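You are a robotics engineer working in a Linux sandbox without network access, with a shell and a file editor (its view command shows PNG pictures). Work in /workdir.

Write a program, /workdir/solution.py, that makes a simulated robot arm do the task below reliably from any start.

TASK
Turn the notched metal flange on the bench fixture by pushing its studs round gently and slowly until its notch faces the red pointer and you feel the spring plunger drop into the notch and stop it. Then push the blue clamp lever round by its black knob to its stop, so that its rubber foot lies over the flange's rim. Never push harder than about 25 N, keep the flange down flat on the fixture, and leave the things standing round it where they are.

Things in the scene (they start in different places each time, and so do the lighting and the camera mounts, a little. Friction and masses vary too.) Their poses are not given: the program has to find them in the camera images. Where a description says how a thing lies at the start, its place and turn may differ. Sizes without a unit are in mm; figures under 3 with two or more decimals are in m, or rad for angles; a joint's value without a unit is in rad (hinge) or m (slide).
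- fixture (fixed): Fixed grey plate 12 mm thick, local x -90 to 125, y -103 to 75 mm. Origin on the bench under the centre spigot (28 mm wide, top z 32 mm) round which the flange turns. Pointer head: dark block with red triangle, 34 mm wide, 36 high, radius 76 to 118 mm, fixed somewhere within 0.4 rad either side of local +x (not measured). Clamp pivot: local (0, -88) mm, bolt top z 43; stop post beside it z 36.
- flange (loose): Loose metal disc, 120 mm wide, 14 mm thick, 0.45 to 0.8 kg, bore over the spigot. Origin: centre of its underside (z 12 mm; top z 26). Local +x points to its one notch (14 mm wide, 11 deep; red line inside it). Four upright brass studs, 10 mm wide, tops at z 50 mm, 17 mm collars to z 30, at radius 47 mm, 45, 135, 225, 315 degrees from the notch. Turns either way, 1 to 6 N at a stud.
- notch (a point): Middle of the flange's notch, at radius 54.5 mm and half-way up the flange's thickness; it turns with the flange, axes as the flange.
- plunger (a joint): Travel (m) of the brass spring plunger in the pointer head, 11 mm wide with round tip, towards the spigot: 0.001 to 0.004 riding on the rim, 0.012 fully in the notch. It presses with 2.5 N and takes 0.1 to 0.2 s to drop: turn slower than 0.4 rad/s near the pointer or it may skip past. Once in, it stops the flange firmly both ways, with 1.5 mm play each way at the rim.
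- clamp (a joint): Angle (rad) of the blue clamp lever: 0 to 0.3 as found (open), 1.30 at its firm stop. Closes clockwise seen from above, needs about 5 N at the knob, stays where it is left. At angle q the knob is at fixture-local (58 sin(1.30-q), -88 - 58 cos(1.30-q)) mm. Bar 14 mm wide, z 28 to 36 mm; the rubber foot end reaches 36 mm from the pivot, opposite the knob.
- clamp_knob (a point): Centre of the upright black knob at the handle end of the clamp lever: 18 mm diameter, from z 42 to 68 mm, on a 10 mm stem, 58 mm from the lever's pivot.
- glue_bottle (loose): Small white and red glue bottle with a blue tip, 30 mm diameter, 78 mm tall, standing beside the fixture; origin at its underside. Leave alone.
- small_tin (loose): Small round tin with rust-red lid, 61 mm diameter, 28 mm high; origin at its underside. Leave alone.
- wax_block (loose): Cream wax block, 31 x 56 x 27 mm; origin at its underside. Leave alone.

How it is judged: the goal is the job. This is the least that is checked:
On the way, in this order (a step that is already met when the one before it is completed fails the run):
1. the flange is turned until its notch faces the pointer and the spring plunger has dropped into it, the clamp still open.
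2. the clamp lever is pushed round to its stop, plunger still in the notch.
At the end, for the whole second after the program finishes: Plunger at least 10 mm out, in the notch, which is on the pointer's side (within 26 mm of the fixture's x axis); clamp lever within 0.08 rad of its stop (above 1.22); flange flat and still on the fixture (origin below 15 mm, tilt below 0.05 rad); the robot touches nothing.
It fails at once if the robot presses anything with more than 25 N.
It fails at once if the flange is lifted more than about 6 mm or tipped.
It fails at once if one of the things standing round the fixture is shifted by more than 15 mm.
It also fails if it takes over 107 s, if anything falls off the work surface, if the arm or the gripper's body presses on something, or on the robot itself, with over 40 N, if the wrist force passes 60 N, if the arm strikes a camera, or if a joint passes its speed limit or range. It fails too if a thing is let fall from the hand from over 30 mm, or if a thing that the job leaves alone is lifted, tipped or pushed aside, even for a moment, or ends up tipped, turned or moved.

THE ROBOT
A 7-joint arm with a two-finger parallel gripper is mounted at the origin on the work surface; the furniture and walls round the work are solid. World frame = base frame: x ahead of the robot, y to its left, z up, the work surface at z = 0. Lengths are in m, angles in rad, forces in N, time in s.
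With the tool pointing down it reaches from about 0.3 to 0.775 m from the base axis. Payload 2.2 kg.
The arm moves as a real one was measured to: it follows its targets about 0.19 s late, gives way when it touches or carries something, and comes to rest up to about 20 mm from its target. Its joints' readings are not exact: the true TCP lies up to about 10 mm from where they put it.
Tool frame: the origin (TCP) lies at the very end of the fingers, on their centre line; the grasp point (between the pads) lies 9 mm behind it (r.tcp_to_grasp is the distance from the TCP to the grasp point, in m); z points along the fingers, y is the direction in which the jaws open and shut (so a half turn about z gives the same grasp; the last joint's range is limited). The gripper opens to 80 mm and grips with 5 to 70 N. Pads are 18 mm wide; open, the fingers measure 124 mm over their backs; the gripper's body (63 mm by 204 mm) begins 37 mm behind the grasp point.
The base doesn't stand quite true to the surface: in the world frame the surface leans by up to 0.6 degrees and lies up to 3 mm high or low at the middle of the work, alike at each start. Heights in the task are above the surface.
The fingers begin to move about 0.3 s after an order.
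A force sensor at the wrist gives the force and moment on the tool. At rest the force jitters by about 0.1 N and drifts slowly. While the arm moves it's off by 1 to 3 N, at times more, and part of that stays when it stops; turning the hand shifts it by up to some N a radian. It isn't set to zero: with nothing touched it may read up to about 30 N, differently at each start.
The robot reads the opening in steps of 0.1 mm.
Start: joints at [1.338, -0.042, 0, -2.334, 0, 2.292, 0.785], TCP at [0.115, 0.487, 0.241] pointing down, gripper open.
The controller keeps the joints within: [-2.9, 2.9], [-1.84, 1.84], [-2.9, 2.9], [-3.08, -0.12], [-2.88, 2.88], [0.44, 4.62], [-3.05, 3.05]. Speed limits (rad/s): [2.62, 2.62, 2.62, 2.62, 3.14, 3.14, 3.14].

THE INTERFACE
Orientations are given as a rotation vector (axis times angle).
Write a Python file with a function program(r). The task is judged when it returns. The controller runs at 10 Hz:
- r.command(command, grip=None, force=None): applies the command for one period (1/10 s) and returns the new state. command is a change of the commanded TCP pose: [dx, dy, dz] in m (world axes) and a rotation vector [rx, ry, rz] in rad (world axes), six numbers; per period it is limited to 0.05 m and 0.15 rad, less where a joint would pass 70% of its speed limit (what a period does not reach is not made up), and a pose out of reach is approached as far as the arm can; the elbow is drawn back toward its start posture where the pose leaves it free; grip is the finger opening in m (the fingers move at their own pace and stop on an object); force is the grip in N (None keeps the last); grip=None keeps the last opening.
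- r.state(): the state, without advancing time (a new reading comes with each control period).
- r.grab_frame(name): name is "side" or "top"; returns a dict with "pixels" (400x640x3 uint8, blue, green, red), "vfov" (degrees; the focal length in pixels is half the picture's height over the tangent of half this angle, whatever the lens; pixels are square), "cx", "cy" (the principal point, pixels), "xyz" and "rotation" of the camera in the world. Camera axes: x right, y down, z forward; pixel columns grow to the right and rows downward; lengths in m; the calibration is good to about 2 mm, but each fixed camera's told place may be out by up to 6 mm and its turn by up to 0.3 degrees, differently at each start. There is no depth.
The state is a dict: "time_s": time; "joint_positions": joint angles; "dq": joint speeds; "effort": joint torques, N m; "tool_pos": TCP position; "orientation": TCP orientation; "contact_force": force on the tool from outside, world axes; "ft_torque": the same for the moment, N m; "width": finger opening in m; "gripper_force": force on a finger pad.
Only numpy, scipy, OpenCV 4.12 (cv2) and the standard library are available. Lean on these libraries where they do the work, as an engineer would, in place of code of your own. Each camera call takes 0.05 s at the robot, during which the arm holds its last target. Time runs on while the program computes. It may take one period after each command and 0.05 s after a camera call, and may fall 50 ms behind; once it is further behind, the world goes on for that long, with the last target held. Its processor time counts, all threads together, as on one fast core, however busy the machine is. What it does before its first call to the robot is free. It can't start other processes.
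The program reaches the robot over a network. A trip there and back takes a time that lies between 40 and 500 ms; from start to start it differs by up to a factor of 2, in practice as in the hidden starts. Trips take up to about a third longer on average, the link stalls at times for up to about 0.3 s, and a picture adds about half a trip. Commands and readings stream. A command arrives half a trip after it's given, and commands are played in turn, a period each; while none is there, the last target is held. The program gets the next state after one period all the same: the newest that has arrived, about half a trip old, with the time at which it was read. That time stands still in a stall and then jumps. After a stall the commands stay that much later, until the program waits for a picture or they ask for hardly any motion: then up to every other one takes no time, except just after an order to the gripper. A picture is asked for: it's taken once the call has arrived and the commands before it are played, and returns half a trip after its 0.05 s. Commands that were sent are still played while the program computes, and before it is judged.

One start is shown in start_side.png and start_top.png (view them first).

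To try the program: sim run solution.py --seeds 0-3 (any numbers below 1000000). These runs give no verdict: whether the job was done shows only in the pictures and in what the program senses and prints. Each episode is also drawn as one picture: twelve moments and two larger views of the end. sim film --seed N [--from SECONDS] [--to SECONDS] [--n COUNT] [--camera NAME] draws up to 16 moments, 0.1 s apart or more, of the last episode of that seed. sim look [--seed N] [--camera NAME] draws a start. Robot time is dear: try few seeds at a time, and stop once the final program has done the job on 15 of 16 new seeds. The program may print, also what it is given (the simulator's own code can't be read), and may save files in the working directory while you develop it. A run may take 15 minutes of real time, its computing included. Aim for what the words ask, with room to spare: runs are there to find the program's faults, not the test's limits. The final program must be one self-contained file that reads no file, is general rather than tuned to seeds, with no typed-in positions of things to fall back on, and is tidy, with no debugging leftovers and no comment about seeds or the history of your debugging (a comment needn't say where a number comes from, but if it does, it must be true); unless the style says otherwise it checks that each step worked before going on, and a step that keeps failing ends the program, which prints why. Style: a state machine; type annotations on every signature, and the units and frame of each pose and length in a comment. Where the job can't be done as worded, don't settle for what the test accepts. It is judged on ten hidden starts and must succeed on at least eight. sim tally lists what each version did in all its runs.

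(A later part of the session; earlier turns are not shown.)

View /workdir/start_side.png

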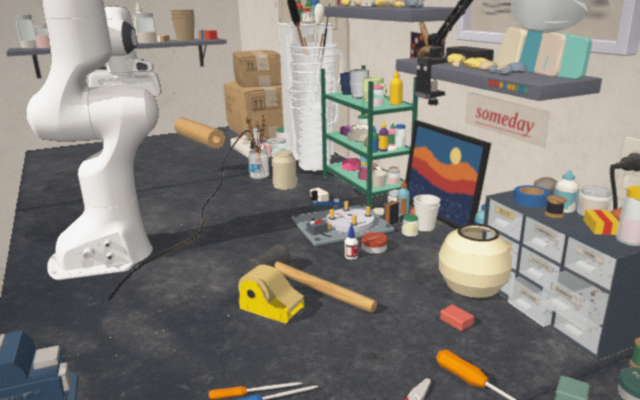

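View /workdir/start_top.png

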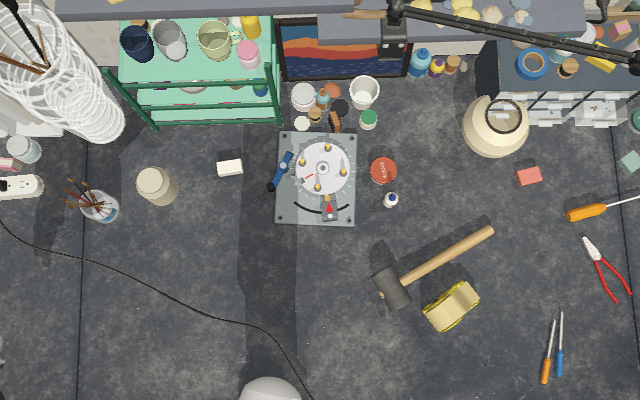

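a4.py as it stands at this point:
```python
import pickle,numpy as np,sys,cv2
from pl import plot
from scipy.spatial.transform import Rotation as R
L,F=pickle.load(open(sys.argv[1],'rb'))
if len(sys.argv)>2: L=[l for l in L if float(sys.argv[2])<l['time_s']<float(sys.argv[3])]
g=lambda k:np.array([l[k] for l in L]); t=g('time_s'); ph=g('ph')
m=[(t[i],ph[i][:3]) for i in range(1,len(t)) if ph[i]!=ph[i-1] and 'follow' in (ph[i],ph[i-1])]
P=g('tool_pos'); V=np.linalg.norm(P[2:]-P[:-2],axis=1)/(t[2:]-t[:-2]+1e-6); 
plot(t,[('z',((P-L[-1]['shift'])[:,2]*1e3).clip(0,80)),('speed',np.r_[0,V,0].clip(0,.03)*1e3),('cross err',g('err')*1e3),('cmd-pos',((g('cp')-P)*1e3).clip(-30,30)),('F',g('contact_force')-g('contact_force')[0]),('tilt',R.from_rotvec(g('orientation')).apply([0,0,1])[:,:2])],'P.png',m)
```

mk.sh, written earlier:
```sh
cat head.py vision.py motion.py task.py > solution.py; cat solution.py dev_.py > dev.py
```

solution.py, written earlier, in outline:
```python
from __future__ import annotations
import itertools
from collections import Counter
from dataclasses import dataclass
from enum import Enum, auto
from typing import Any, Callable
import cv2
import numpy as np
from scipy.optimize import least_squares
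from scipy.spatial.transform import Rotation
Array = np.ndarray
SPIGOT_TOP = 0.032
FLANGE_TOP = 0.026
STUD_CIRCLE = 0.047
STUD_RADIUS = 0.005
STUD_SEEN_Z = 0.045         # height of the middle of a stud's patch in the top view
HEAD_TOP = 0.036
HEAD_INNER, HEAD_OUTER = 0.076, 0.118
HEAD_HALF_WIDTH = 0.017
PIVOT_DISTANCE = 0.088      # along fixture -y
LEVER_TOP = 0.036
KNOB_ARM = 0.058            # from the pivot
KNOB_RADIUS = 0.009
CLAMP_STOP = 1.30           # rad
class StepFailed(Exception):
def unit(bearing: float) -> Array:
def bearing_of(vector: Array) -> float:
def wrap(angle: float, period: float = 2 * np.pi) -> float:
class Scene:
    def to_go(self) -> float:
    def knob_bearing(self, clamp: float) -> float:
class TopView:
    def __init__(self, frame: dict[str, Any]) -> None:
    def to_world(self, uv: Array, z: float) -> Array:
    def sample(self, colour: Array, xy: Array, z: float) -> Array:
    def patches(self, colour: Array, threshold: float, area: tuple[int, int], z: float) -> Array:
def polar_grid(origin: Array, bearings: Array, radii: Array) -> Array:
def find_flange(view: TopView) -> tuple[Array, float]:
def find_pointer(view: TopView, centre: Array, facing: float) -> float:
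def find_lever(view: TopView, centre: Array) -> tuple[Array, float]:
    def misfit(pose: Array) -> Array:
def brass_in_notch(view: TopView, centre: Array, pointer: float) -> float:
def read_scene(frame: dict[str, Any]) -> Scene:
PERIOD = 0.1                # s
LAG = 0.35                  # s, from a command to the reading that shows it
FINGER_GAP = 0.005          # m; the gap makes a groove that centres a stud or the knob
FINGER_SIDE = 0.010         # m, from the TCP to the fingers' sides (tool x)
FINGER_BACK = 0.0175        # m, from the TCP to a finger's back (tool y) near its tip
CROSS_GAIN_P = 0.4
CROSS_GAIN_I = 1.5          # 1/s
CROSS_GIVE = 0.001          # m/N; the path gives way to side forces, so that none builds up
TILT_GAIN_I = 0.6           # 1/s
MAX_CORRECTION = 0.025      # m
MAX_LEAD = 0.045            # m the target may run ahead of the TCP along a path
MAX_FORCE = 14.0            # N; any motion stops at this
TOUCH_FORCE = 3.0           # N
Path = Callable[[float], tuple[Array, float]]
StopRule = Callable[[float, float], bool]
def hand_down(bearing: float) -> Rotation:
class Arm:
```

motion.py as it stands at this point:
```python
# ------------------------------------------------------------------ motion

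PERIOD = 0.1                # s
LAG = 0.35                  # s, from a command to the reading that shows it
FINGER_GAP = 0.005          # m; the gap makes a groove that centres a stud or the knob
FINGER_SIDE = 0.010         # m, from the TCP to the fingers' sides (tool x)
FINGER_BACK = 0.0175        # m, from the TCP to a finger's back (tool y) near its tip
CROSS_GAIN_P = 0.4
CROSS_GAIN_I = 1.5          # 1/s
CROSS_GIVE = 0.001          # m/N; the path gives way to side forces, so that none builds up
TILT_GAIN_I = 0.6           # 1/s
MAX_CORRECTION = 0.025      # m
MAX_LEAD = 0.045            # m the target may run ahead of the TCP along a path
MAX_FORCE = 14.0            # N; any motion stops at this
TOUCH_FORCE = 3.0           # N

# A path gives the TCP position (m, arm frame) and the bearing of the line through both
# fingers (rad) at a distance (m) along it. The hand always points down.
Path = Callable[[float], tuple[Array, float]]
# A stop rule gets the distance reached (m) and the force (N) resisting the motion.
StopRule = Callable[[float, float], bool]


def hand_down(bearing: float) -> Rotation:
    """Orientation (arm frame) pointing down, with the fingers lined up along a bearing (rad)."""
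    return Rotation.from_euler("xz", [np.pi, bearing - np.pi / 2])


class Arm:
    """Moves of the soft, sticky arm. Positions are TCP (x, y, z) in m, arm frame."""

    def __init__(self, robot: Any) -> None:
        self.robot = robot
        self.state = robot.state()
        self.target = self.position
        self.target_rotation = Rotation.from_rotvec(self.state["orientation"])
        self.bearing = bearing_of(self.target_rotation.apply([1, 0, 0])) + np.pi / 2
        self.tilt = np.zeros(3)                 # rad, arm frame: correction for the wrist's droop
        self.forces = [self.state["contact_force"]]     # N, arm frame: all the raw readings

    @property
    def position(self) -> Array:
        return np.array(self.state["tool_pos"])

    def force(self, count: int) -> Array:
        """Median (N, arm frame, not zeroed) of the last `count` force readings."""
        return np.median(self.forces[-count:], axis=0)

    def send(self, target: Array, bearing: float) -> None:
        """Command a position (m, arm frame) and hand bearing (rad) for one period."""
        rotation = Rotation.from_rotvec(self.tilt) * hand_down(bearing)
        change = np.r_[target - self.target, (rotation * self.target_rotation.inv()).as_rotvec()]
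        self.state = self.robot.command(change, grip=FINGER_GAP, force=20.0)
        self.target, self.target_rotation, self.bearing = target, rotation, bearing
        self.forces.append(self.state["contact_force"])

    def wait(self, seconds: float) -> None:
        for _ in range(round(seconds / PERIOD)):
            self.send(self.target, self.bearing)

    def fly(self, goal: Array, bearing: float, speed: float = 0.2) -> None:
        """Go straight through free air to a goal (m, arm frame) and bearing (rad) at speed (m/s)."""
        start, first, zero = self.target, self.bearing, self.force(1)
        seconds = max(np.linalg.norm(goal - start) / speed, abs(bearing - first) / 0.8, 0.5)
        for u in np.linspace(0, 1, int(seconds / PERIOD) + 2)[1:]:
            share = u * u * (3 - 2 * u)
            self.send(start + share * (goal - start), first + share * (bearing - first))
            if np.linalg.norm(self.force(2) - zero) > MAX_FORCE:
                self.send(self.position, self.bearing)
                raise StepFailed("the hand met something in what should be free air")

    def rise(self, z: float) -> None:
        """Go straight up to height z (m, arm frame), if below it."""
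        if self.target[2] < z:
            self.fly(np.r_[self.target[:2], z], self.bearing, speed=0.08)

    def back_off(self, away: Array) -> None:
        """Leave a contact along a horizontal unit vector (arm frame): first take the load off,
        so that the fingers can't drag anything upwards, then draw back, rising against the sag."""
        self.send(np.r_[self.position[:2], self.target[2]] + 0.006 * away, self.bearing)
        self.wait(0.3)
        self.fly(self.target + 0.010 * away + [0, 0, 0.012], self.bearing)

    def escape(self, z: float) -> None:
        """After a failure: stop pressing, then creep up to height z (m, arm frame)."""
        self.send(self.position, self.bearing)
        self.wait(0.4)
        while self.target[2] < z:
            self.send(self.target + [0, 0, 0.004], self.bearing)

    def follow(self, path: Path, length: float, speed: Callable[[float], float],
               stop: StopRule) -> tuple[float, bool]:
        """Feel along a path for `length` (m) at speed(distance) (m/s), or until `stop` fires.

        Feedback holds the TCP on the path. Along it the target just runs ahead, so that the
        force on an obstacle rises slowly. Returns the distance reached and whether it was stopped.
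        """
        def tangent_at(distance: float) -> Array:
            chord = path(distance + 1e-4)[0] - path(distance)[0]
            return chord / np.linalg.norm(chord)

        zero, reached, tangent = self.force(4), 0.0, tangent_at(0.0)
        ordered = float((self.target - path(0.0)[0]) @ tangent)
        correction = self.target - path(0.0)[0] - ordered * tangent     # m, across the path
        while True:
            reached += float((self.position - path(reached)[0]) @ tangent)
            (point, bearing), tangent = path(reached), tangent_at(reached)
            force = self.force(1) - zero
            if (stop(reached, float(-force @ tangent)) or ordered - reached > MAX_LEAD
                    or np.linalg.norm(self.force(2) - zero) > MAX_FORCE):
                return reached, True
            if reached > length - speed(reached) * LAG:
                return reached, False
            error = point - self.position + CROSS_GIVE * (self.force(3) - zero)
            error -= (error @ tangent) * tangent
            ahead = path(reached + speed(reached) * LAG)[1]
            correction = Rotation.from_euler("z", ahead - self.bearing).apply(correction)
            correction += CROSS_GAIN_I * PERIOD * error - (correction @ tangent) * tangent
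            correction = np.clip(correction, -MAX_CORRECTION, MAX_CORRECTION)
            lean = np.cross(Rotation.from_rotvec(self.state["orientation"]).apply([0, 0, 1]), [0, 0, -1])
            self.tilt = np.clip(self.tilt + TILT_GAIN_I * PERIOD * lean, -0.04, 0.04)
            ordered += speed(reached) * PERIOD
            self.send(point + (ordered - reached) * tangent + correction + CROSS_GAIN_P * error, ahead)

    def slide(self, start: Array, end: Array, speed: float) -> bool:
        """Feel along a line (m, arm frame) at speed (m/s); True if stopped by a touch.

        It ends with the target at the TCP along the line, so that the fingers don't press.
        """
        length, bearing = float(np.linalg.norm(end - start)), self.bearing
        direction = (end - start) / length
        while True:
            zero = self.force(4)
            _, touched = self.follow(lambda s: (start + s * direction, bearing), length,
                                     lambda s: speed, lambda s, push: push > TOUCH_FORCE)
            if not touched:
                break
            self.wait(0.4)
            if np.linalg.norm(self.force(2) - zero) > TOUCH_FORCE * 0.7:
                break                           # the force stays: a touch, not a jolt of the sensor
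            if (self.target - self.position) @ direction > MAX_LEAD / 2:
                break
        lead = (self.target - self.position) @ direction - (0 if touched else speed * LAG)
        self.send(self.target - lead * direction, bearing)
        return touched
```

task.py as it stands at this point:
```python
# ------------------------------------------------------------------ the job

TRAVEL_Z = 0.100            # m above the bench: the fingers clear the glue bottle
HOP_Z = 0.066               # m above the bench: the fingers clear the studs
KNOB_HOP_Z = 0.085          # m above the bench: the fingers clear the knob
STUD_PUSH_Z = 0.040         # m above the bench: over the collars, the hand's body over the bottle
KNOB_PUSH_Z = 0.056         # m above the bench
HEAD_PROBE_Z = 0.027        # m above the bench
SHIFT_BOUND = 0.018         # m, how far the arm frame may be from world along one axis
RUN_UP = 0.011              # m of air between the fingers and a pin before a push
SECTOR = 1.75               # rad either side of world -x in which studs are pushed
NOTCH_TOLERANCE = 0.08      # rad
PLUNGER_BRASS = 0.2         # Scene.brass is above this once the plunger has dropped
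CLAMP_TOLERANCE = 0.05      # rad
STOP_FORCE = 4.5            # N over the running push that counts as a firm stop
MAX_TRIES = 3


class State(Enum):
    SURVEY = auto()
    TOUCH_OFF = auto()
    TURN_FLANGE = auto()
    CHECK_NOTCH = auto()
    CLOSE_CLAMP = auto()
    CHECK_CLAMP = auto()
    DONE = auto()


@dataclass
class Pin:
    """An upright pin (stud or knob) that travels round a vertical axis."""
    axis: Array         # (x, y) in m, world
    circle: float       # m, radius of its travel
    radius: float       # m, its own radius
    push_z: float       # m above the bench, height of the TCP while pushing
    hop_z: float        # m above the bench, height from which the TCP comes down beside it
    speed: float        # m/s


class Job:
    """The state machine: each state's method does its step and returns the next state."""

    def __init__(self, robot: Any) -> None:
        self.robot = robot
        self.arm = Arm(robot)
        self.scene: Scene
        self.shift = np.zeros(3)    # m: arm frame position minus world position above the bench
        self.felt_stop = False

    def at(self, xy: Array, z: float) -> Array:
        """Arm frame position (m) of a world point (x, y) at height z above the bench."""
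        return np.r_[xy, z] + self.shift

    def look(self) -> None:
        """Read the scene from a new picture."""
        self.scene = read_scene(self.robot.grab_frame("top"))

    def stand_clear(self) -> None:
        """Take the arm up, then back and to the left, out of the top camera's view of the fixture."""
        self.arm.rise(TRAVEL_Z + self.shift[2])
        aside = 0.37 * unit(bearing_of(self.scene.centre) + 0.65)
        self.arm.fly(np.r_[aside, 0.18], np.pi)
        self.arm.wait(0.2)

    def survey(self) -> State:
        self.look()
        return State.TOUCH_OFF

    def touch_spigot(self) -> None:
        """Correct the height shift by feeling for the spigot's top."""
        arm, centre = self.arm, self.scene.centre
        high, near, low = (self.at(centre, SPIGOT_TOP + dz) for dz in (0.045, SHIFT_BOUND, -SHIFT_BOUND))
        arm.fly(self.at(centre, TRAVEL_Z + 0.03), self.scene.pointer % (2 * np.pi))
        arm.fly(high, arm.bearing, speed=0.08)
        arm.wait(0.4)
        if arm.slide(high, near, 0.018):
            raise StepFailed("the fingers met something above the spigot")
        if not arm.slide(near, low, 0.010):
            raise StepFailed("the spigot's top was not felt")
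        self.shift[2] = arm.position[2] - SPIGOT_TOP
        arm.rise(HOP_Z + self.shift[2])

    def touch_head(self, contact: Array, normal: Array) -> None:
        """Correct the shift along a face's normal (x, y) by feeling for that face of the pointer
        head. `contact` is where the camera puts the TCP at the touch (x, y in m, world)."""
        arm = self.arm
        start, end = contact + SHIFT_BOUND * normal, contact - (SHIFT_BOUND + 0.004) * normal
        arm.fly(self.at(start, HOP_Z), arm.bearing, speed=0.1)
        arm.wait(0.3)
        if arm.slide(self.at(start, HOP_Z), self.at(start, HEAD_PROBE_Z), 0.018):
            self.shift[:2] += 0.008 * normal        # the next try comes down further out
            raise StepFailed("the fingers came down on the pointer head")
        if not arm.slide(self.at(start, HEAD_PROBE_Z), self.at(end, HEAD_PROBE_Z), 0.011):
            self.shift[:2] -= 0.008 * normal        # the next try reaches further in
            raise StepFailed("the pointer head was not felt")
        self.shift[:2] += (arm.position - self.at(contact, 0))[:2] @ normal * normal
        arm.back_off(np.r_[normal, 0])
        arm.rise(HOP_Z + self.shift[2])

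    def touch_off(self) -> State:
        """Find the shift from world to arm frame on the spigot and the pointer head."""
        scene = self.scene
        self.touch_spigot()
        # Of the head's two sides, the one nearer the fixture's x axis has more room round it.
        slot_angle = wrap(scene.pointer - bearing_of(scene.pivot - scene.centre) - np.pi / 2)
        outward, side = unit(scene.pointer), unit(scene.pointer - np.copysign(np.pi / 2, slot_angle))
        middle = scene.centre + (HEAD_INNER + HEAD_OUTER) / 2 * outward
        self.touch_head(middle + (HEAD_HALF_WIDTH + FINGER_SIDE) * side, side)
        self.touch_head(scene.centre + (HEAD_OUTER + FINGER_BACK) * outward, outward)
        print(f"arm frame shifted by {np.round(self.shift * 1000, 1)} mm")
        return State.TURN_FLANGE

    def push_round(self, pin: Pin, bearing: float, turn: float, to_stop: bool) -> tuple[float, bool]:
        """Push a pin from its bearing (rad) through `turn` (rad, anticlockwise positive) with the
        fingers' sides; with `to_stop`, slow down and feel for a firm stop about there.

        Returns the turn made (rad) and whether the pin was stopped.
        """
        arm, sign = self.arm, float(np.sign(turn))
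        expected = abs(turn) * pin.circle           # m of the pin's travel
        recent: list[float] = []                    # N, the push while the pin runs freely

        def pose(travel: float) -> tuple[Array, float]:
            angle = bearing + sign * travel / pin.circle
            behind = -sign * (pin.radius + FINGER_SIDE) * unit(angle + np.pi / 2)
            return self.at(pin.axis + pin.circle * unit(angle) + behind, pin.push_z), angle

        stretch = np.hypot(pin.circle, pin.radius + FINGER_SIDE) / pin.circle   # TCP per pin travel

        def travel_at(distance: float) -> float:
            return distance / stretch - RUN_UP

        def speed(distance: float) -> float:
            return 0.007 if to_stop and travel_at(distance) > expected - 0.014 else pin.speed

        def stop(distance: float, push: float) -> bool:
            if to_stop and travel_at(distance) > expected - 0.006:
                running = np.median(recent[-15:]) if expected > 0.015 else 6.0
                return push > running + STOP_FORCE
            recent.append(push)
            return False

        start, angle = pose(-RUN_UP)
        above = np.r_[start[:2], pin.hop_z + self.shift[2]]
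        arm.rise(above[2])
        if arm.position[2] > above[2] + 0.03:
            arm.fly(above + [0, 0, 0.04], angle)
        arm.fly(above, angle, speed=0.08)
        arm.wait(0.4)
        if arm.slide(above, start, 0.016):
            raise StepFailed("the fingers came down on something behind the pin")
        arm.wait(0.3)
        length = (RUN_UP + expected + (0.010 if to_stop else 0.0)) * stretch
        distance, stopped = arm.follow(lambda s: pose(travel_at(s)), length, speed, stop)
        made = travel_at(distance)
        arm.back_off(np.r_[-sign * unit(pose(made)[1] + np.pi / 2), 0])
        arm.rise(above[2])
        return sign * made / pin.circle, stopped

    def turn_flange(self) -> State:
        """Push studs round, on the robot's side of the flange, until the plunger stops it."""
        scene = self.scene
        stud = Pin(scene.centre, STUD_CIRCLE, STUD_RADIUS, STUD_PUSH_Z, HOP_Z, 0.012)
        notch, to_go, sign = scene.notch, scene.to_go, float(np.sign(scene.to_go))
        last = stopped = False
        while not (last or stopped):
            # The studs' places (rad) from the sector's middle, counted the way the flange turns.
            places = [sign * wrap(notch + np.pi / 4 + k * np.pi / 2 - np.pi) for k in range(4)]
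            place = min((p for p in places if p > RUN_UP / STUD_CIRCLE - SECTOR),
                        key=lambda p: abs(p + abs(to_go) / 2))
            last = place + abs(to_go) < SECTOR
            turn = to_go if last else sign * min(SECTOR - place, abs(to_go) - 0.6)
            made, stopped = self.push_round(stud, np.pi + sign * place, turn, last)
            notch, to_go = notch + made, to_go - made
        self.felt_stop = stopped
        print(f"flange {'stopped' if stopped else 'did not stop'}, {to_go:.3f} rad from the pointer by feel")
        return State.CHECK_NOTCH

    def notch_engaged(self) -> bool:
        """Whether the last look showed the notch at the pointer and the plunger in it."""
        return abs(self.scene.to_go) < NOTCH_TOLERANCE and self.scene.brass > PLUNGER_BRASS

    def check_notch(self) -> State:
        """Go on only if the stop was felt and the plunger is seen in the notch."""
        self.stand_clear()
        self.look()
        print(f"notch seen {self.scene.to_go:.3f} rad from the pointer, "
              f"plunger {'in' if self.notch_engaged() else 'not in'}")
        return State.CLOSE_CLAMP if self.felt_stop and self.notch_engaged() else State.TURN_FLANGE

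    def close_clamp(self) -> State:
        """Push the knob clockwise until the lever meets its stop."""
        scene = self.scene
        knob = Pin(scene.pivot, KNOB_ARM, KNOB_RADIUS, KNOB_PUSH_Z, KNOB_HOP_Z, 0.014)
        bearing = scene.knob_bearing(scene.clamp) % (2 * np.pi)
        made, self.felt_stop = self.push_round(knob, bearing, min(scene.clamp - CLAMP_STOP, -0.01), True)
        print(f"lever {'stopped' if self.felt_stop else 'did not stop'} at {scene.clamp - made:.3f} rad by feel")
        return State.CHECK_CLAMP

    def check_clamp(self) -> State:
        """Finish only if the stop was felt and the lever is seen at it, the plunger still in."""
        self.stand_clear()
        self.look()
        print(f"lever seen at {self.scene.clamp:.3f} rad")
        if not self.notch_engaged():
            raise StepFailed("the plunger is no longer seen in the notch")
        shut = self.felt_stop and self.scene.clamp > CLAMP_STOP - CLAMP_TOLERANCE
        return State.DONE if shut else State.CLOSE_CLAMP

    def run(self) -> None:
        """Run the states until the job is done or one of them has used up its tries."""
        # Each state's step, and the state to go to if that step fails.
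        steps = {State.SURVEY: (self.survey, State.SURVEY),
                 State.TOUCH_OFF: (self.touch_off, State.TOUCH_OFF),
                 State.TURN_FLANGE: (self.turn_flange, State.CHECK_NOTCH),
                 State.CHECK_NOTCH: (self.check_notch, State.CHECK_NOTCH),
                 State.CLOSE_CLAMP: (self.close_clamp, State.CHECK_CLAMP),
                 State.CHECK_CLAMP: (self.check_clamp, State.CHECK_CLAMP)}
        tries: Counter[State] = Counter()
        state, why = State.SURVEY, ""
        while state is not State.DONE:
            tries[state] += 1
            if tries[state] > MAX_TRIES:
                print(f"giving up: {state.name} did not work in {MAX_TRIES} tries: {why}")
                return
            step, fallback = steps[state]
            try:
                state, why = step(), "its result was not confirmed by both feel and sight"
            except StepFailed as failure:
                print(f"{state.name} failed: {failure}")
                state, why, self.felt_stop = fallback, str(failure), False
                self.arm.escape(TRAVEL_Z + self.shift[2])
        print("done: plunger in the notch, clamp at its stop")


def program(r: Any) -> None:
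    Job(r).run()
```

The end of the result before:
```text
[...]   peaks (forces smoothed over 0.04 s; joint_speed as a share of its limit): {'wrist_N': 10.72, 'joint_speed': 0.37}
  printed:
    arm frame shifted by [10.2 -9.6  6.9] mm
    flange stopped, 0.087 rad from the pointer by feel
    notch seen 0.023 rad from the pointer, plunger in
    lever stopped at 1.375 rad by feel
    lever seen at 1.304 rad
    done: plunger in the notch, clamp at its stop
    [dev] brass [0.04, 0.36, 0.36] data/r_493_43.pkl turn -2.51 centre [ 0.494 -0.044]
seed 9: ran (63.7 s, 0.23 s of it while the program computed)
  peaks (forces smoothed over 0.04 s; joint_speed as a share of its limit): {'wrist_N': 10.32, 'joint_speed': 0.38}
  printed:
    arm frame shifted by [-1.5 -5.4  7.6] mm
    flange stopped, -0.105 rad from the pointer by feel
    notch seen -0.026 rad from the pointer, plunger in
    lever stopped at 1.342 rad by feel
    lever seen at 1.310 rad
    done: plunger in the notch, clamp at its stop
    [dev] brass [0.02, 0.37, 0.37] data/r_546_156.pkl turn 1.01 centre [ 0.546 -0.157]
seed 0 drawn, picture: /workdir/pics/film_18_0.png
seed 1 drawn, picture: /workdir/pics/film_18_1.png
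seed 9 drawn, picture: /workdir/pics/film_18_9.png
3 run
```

```bash
cd /workdir; python3 a4.py data/r_493_43.pkl; mv P.png P1.png; python3 a4.py data/r_530_162.pkl
```

View /workdir/P1.png

View /workdir/P.png

View /workdir/pics/film_18_1.png

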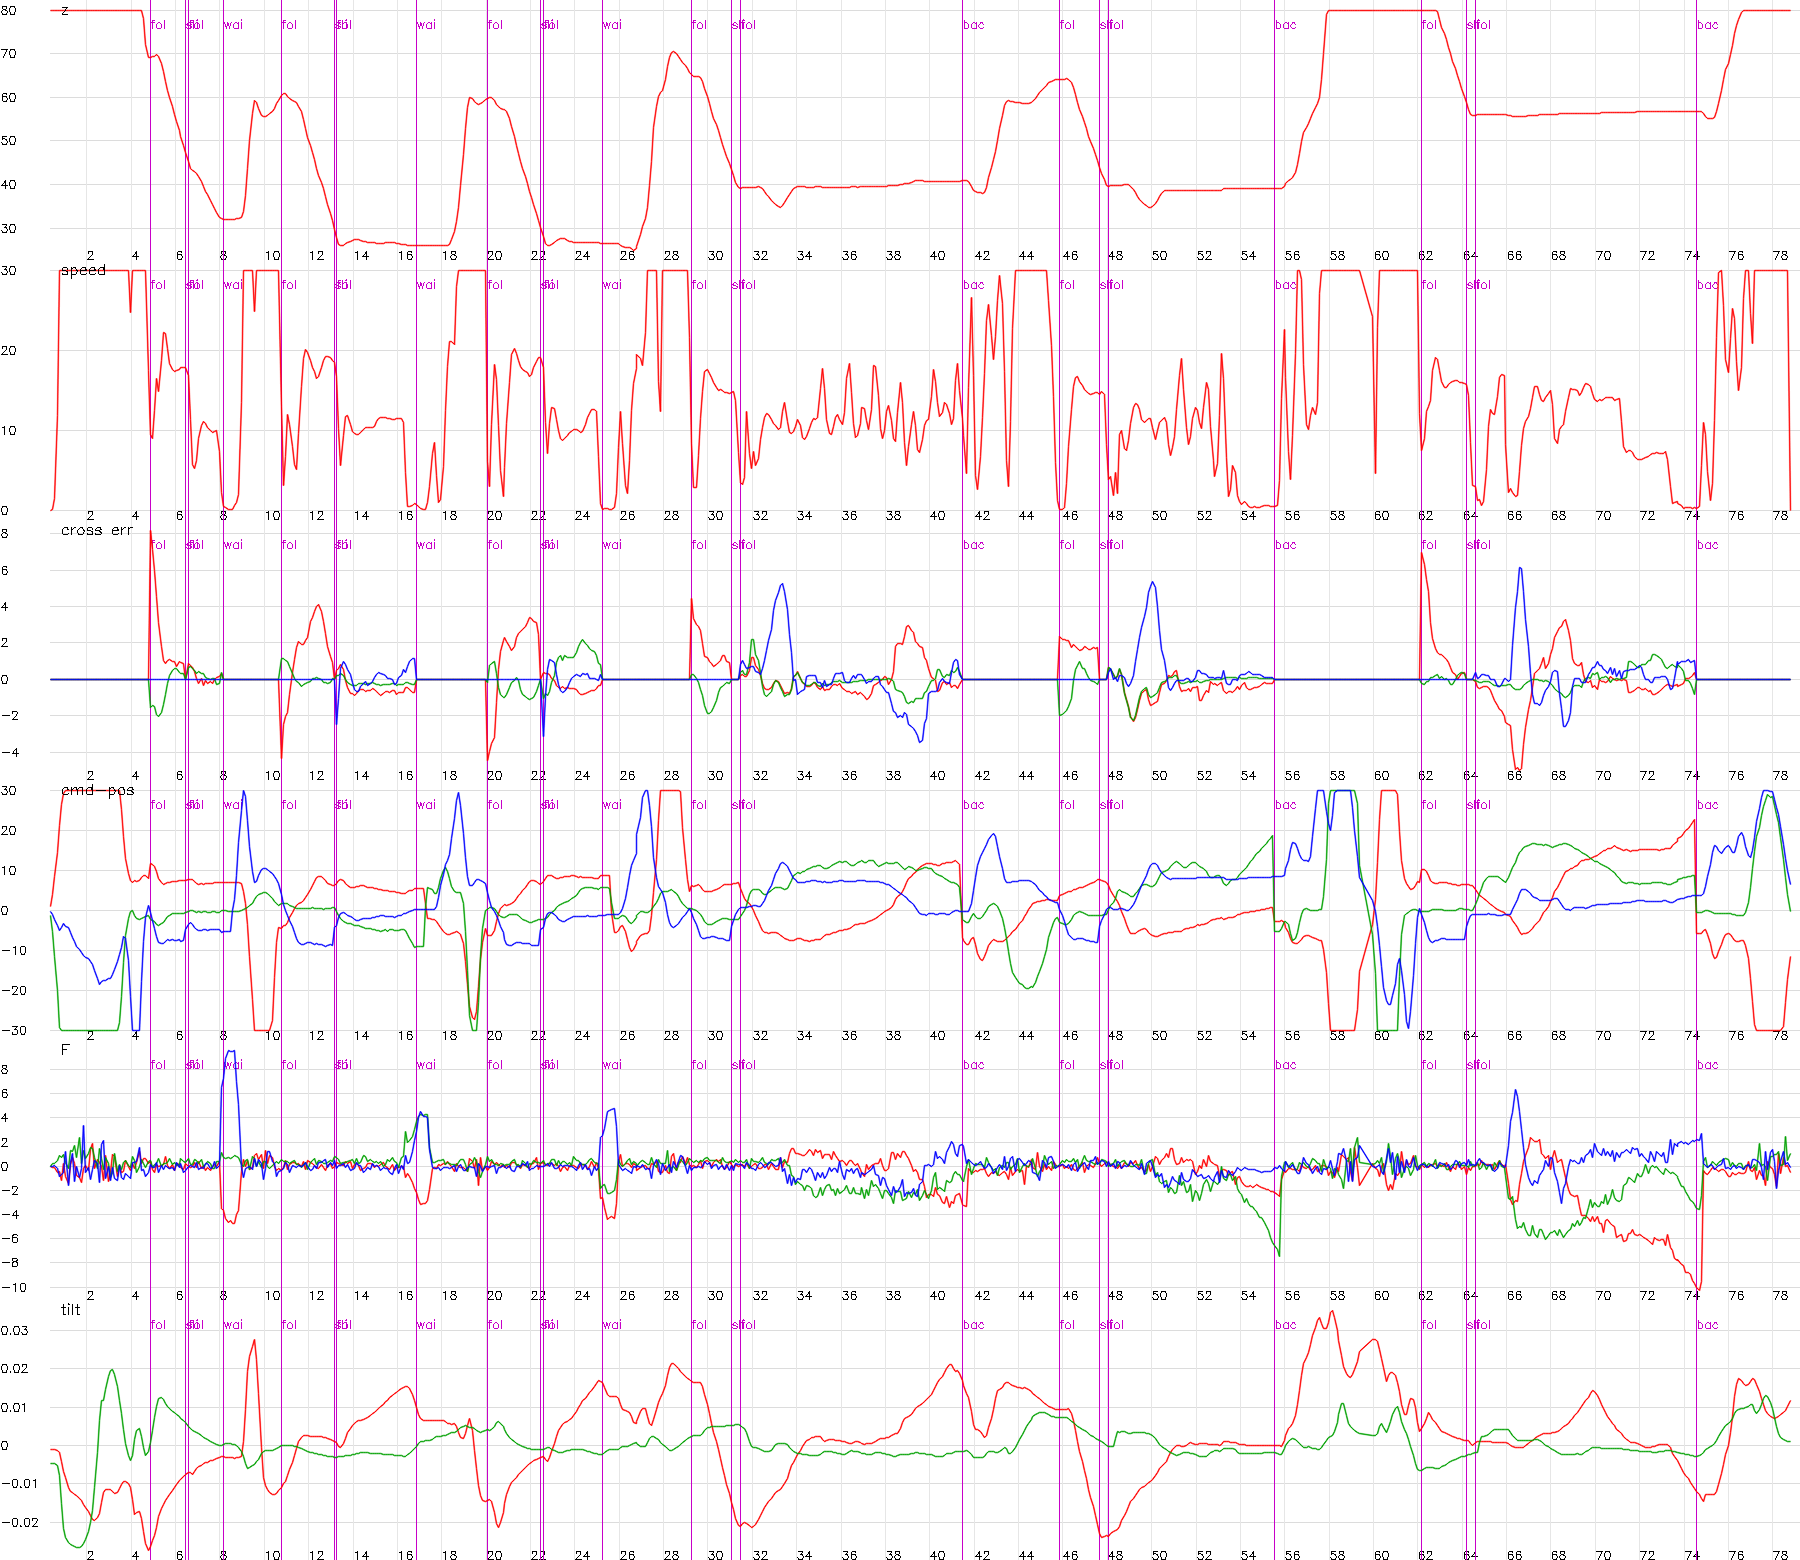

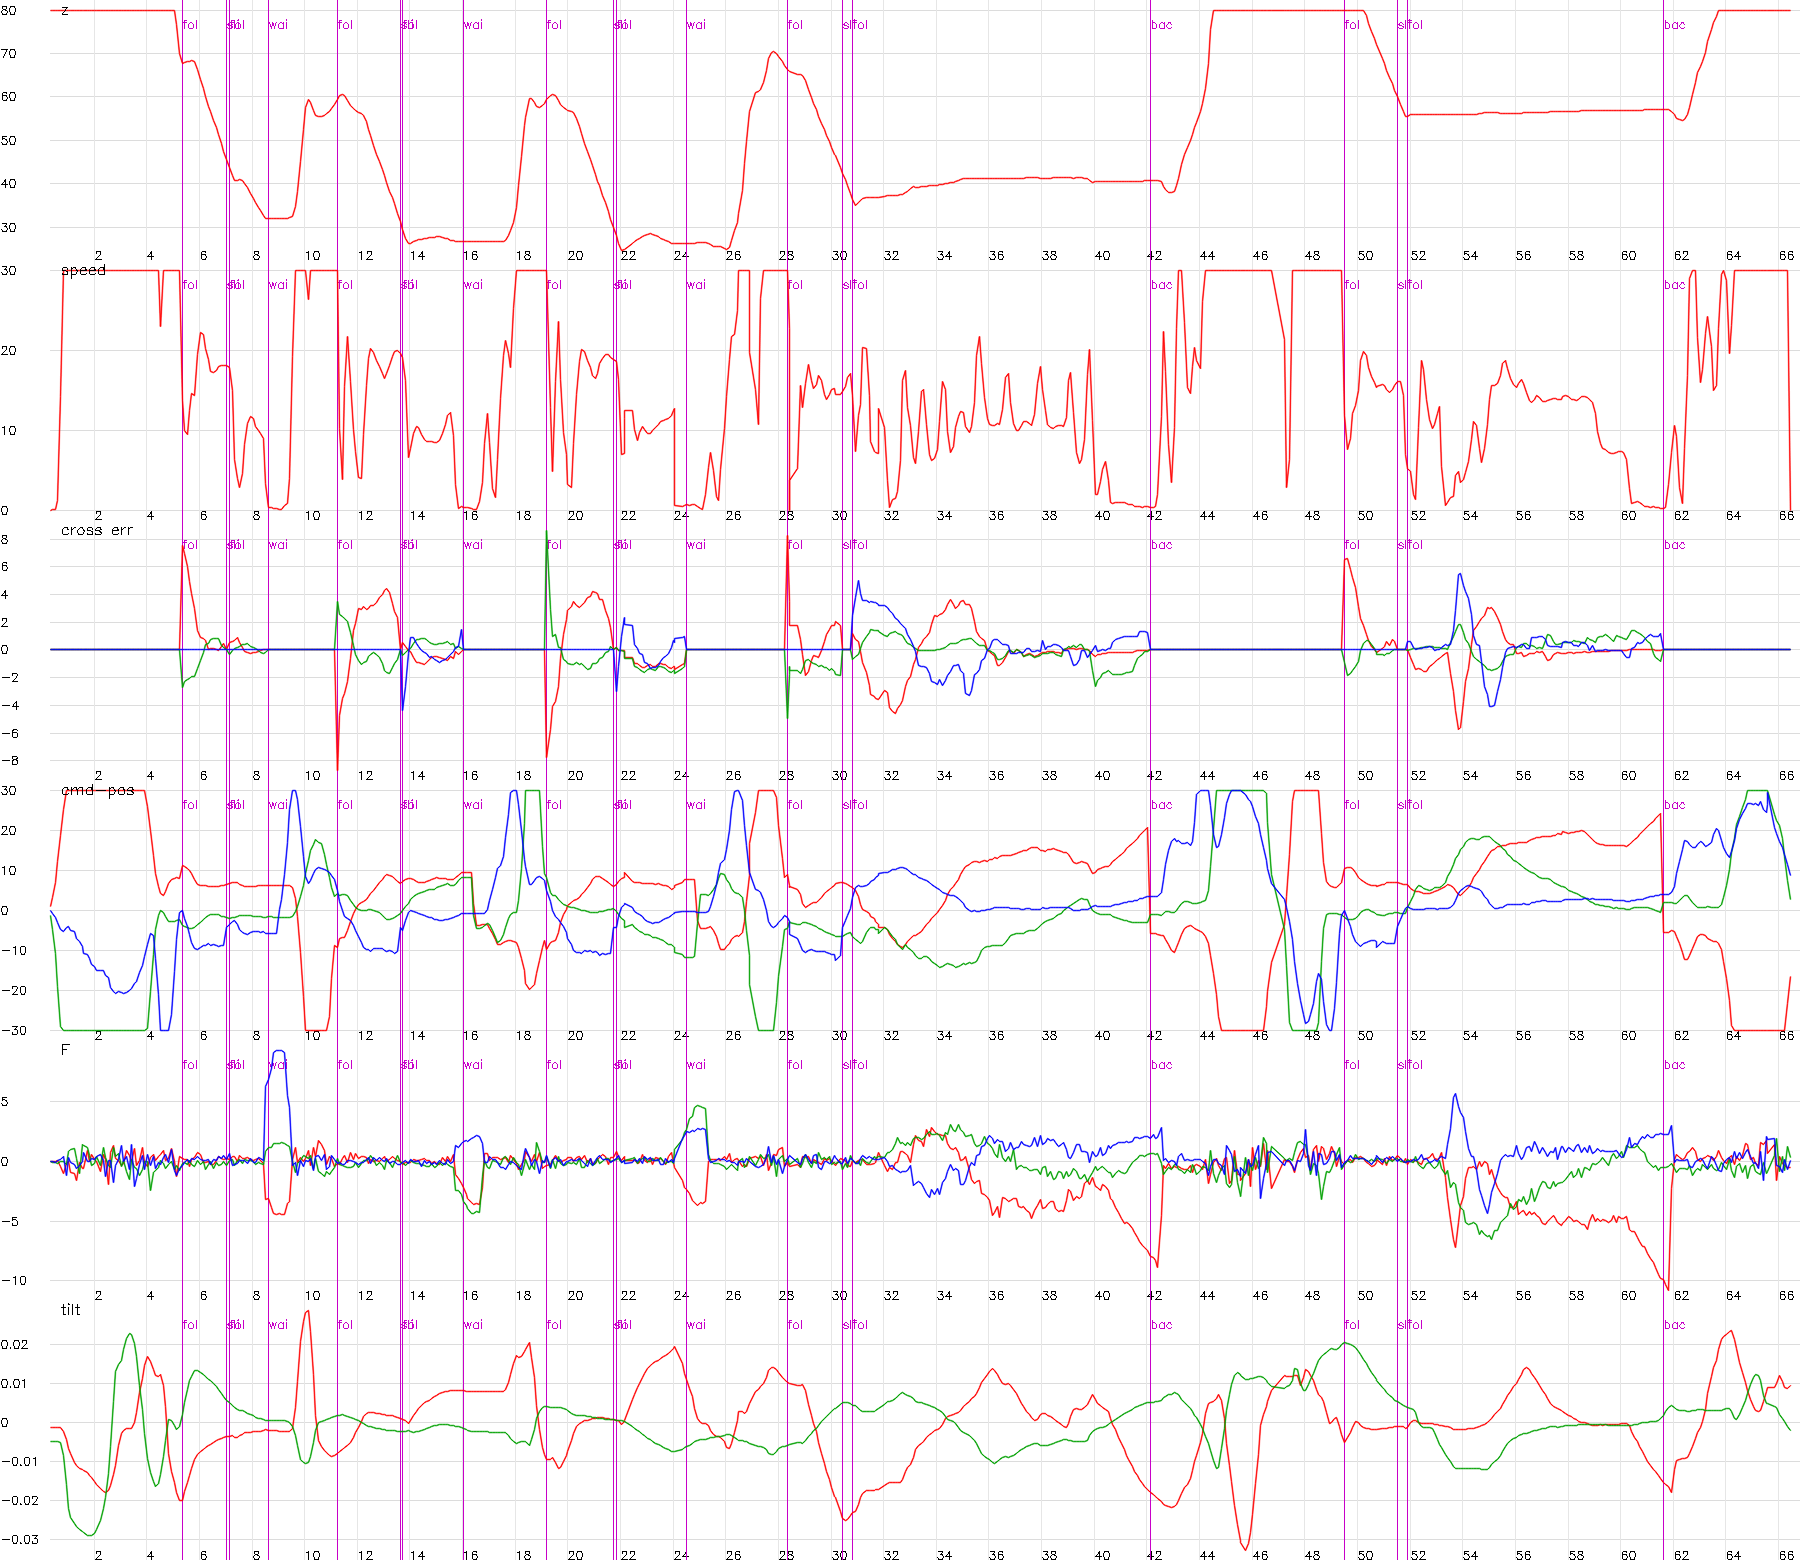

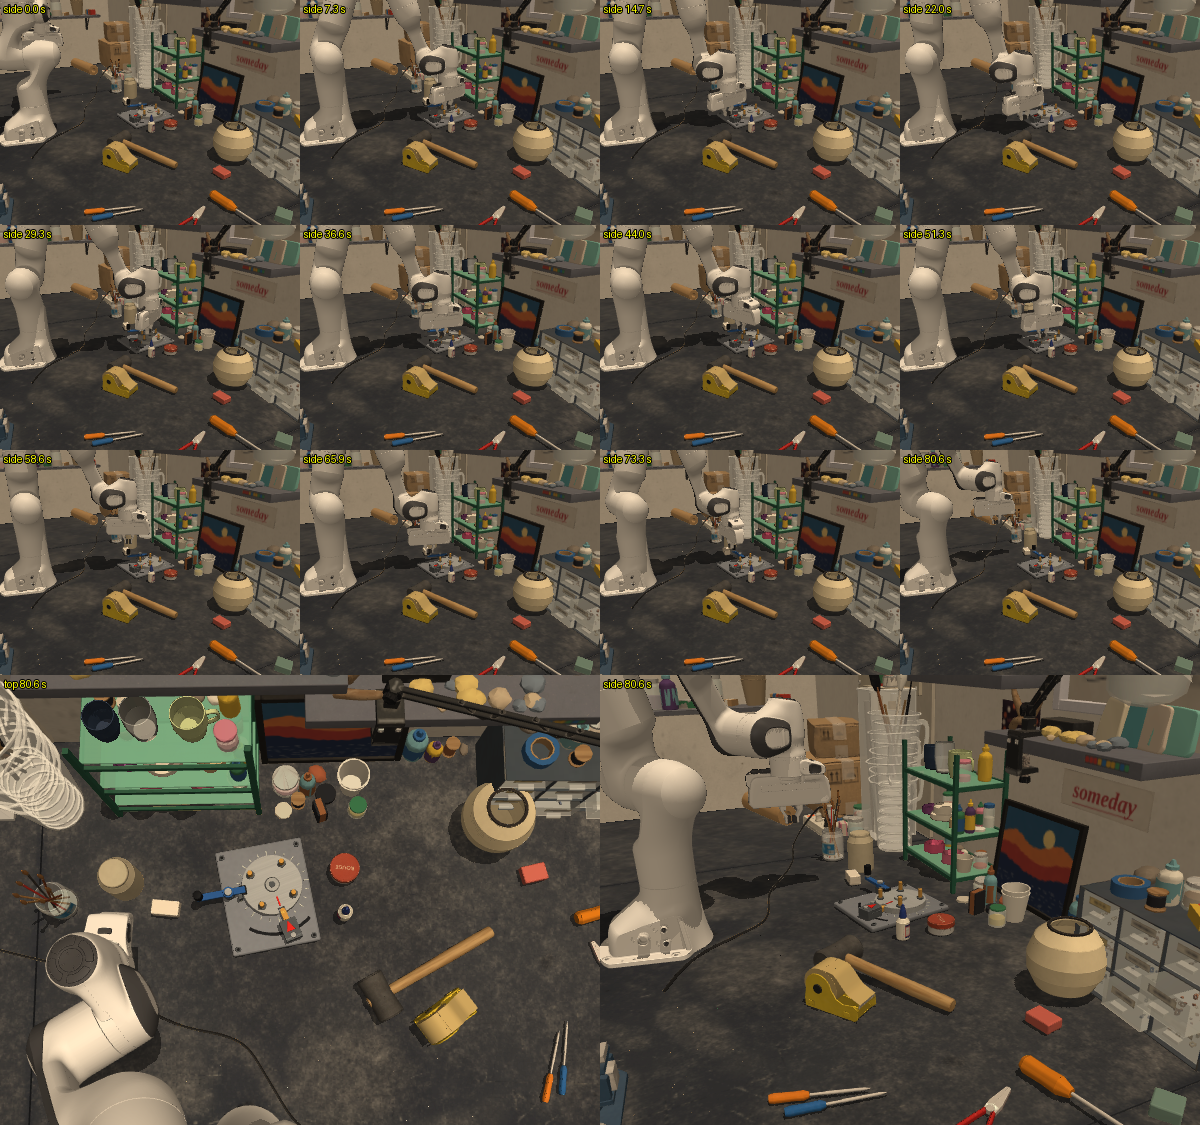

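```bash
cd /workdir; cat > ed.py <<'E'
def sub(fn,pairs):
    s=open(fn).read()
    for a,b in pairs:
        assert s.count(a)==1,(fn,a); s=s.replace(a,b)
    open(fn,'w').write(s)
E
python3 - <<'E'
from ed import sub
sub('motion.py',[
("CROSS_GAIN_P = 0.4\n","FINGER_GROOVE = 0.0075      # m, from the TCP to a round pin that lies in the groove\nREACH_SLACK = 0.006         # m; joint friction leaves the TCP this far behind in reach\nSAG = 0.007                 # m; and this much too low while the arm draws in\nCROSS_GAIN_P = 0.4\n"),
("class Arm:",'''def friction_offset(point: Array, tangent: Array) -> Array:
    """Where the target must lie (m, arm frame, across the path) from a point (m, arm frame) for
    the TCP to pass through it along a unit tangent, in spite of the joints' friction."""
    outward = np.r_[unit(bearing_of(point)), 0]
    reaching = tangent @ outward
    offset = REACH_SLACK * np.tanh(5 * (reaching - tangent[2])) * outward
    offset[2] = SAG * (1 - np.tanh(5 * reaching + 0.5)) / 2
    return offset - (offset @ tangent) * tangent


class Arm:'''),
("correction = self.target - path(0.0)[0] - ordered * tangent     # m, across the path","correction = np.zeros(3)                # m, arm frame, across the path"),
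("            self.send(point + (ordered - reached) * tangent + correction + CROSS_GAIN_P * error, ahead)",
"            across = friction_offset(point, tangent) + correction + CROSS_GAIN_P * error\n            self.send(point + (ordered - reached) * tangent + across, ahead)"),
("abs(bearing - first) / 0.8","abs(bearing - first) / 0.9"),
])
sub('task.py',[
("HOP_Z = 0.066 ","HOP_Z = 0.072 "),("KNOB_HOP_Z = 0.085","KNOB_HOP_Z = 0.088"),("HEAD_PROBE_Z = 0.027","HEAD_PROBE_Z = 0.028"),
("STUD_PUSH_Z = 0.040","STUD_PUSH_Z = 0.042"),("KNOB_PUSH_Z = 0.056","KNOB_PUSH_Z = 0.058"),
("HEAD_PROBE_Z = ","PUSH_SINK = 0.002           # m the fingers sink during a push, so that they drag the pin down\nHEAD_PROBE_Z = "),
("SHIFT_BOUND = 0.018","SHIFT_BOUND = 0.020"),
("        arm.fly(self.at(centre, TRAVEL_Z + 0.03), self.scene.pointer % (2 * np.pi))\n",
"        # The hand's long body lies along world y, so that it doesn't reach behind the fixture.\n        crosswise = np.pi / 2 if self.scene.pointer > 0 else 3 * np.pi / 2\n        arm.fly(self.at(centre, TRAVEL_Z + 0.03), crosswise)\n"),
("(0.045, SHIFT_BOUND, -SHIFT_BOUND)","(0.048, SHIFT_BOUND, -SHIFT_BOUND)"),
("arm.fly(self.at(start, HOP_Z), arm.bearing, speed=0.1)","arm.fly(self.at(start, HOP_Z), self.scene.pointer % (2 * np.pi), speed=0.1)"),
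("""            behind = -sign * (pin.radius + FINGER_SIDE) * unit(angle + np.pi / 2)
            return self.at(pin.axis + pin.circle * unit(angle) + behind, pin.push_z), angle
""","""            behind = -sign * standoff * unit(angle + np.pi / 2)
            z = pin.push_z - PUSH_SINK * (travel + RUN_UP) / (expected + RUN_UP + OVERRUN)
            return self.at(pin.axis + pin.circle * unit(angle) + behind, z), angle
"""),
("        stretch = np.hypot(pin.circle, pin.radius + FINGER_SIDE) / pin.circle   # TCP per pin travel\n\n",""),
("        recent: list","        standoff = pin.radius + FINGER_GROOVE       # m, from the pin's axis back to the TCP\n        stretch = np.hypot(pin.circle, standoff) / pin.circle       # TCP's travel over the pin's\n        recent: list"),
("(0.010 if to_stop else 0.0)","(OVERRUN if to_stop else 0.0)"),
("expected - 0.014","expected - 0.016"),
("RUN_UP = 0.011              # m of air between the fingers and a pin before a push\n","RUN_UP = 0.013              # m of air between the fingers and a pin before a push\nOVERRUN = 0.012             # m a push may go past the place where a stop is expected\n"),
])
E
sh mk.sh; sim run dev.py --seeds 0,1,7
cat > tb.py <<'E'
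from solution import *
import pickle,glob
for fn in sorted(glob.glob('data/g_*')):
    f=pickle.load(open(fn,'rb'))['top'][0]; s=read_scene(f); v=TopView(f)
    P=v.patches(v.blue,.35,(6,70),.068)-s.centre; x=unit(bearing_of(s.pivot-s.centre)+np.pi/2); y=unit(bearing_of(x)+np.pi/2)
    print([(round(p@x*1e3),round(p@y*1e3),round(np.linalg.norm(p)*1e3)) for p in P if np.linalg.norm(p)<.22 and p@y>.06 and p@x>-.05])
E
python3 tb.py
```

```text
seed 0: ran (69.37 s, 0.1 s of it while the program computed)
  peaks (forces smoothed over 0.04 s; joint_speed as a share of its limit): {'wrist_N': 11.89, 'joint_speed': 0.57}
  printed:
    arm frame shifted by [ 1.9 -2.7  7.6] mm
    flange stopped, -0.055 rad from the pointer by feel
    notch seen -0.041 rad from the pointer, plunger in
    lever stopped at 1.290 rad by feel
    lever seen at 1.297 rad
    done: plunger in the notch, clamp at its stop
    [dev] brass [0.02, 0.36, 0.36] data/r_530_162.pkl turn 1.68 centre [ 0.531 -0.162]
seed 1: ran (80.83 s, 0.07 s of it while the program computed)
  peaks (forces smoothed over 0.04 s; joint_speed as a share of its limit): {'wrist_N': 11.02, 'joint_speed': 0.49}
  printed:
    arm frame shifted by [10.3 -9.7  6.9] mm
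    flange stopped, 0.035 rad from the pointer by feel
    notch seen 0.026 rad from the pointer, plunger in
    lever stopped at 1.324 rad by feel
    lever seen at 1.305 rad
    done: plunger in the notch, clamp at its stop
    [dev] brass [0.04, 0.36, 0.36] data/r_493_43.pkl turn -2.51 centre [ 0.494 -0.044]
seed 7: ran (67.95 s)
  peaks (forces smoothed over 0.04 s; joint_speed as a share of its limit): {'wrist_N': 12.05, 'joint_speed': 0.43}
  printed:
    arm frame shifted by [ 3.7 -2.5  7.3] mm
    flange stopped, -0.059 rad from the pointer by feel
    notch seen -0.025 rad from the pointer, plunger in
    lever stopped at 1.298 rad by feel
    lever seen at 1.307 rad
    done: plunger in the notch, clamp at its stop
    [dev] brass [0.02, 0.36, 0.36] data/r_497_167.pkl turn 1.41 centre [ 0.498 -0.167]
seed 0 drawn, picture: /workdir/pics/film_21_0.png
seed 1 drawn, picture: /workdir/pics/film_21_1.png
seed 7 drawn, picture: /workdir/pics/film_21_7.png
3 run
[(86, 129, 155)]
[(83, 157, 178)]
[(82, 157, 177)]
[(102, 147, 179)]
[(74, 149, 166)]
[(92, 131, 160)]
[(67, 157, 171)]
[(99, 143, 174)]
[]
[(96, 142, 171)]
[(65, 141, 155)]
[(68, 143, 159)]
```

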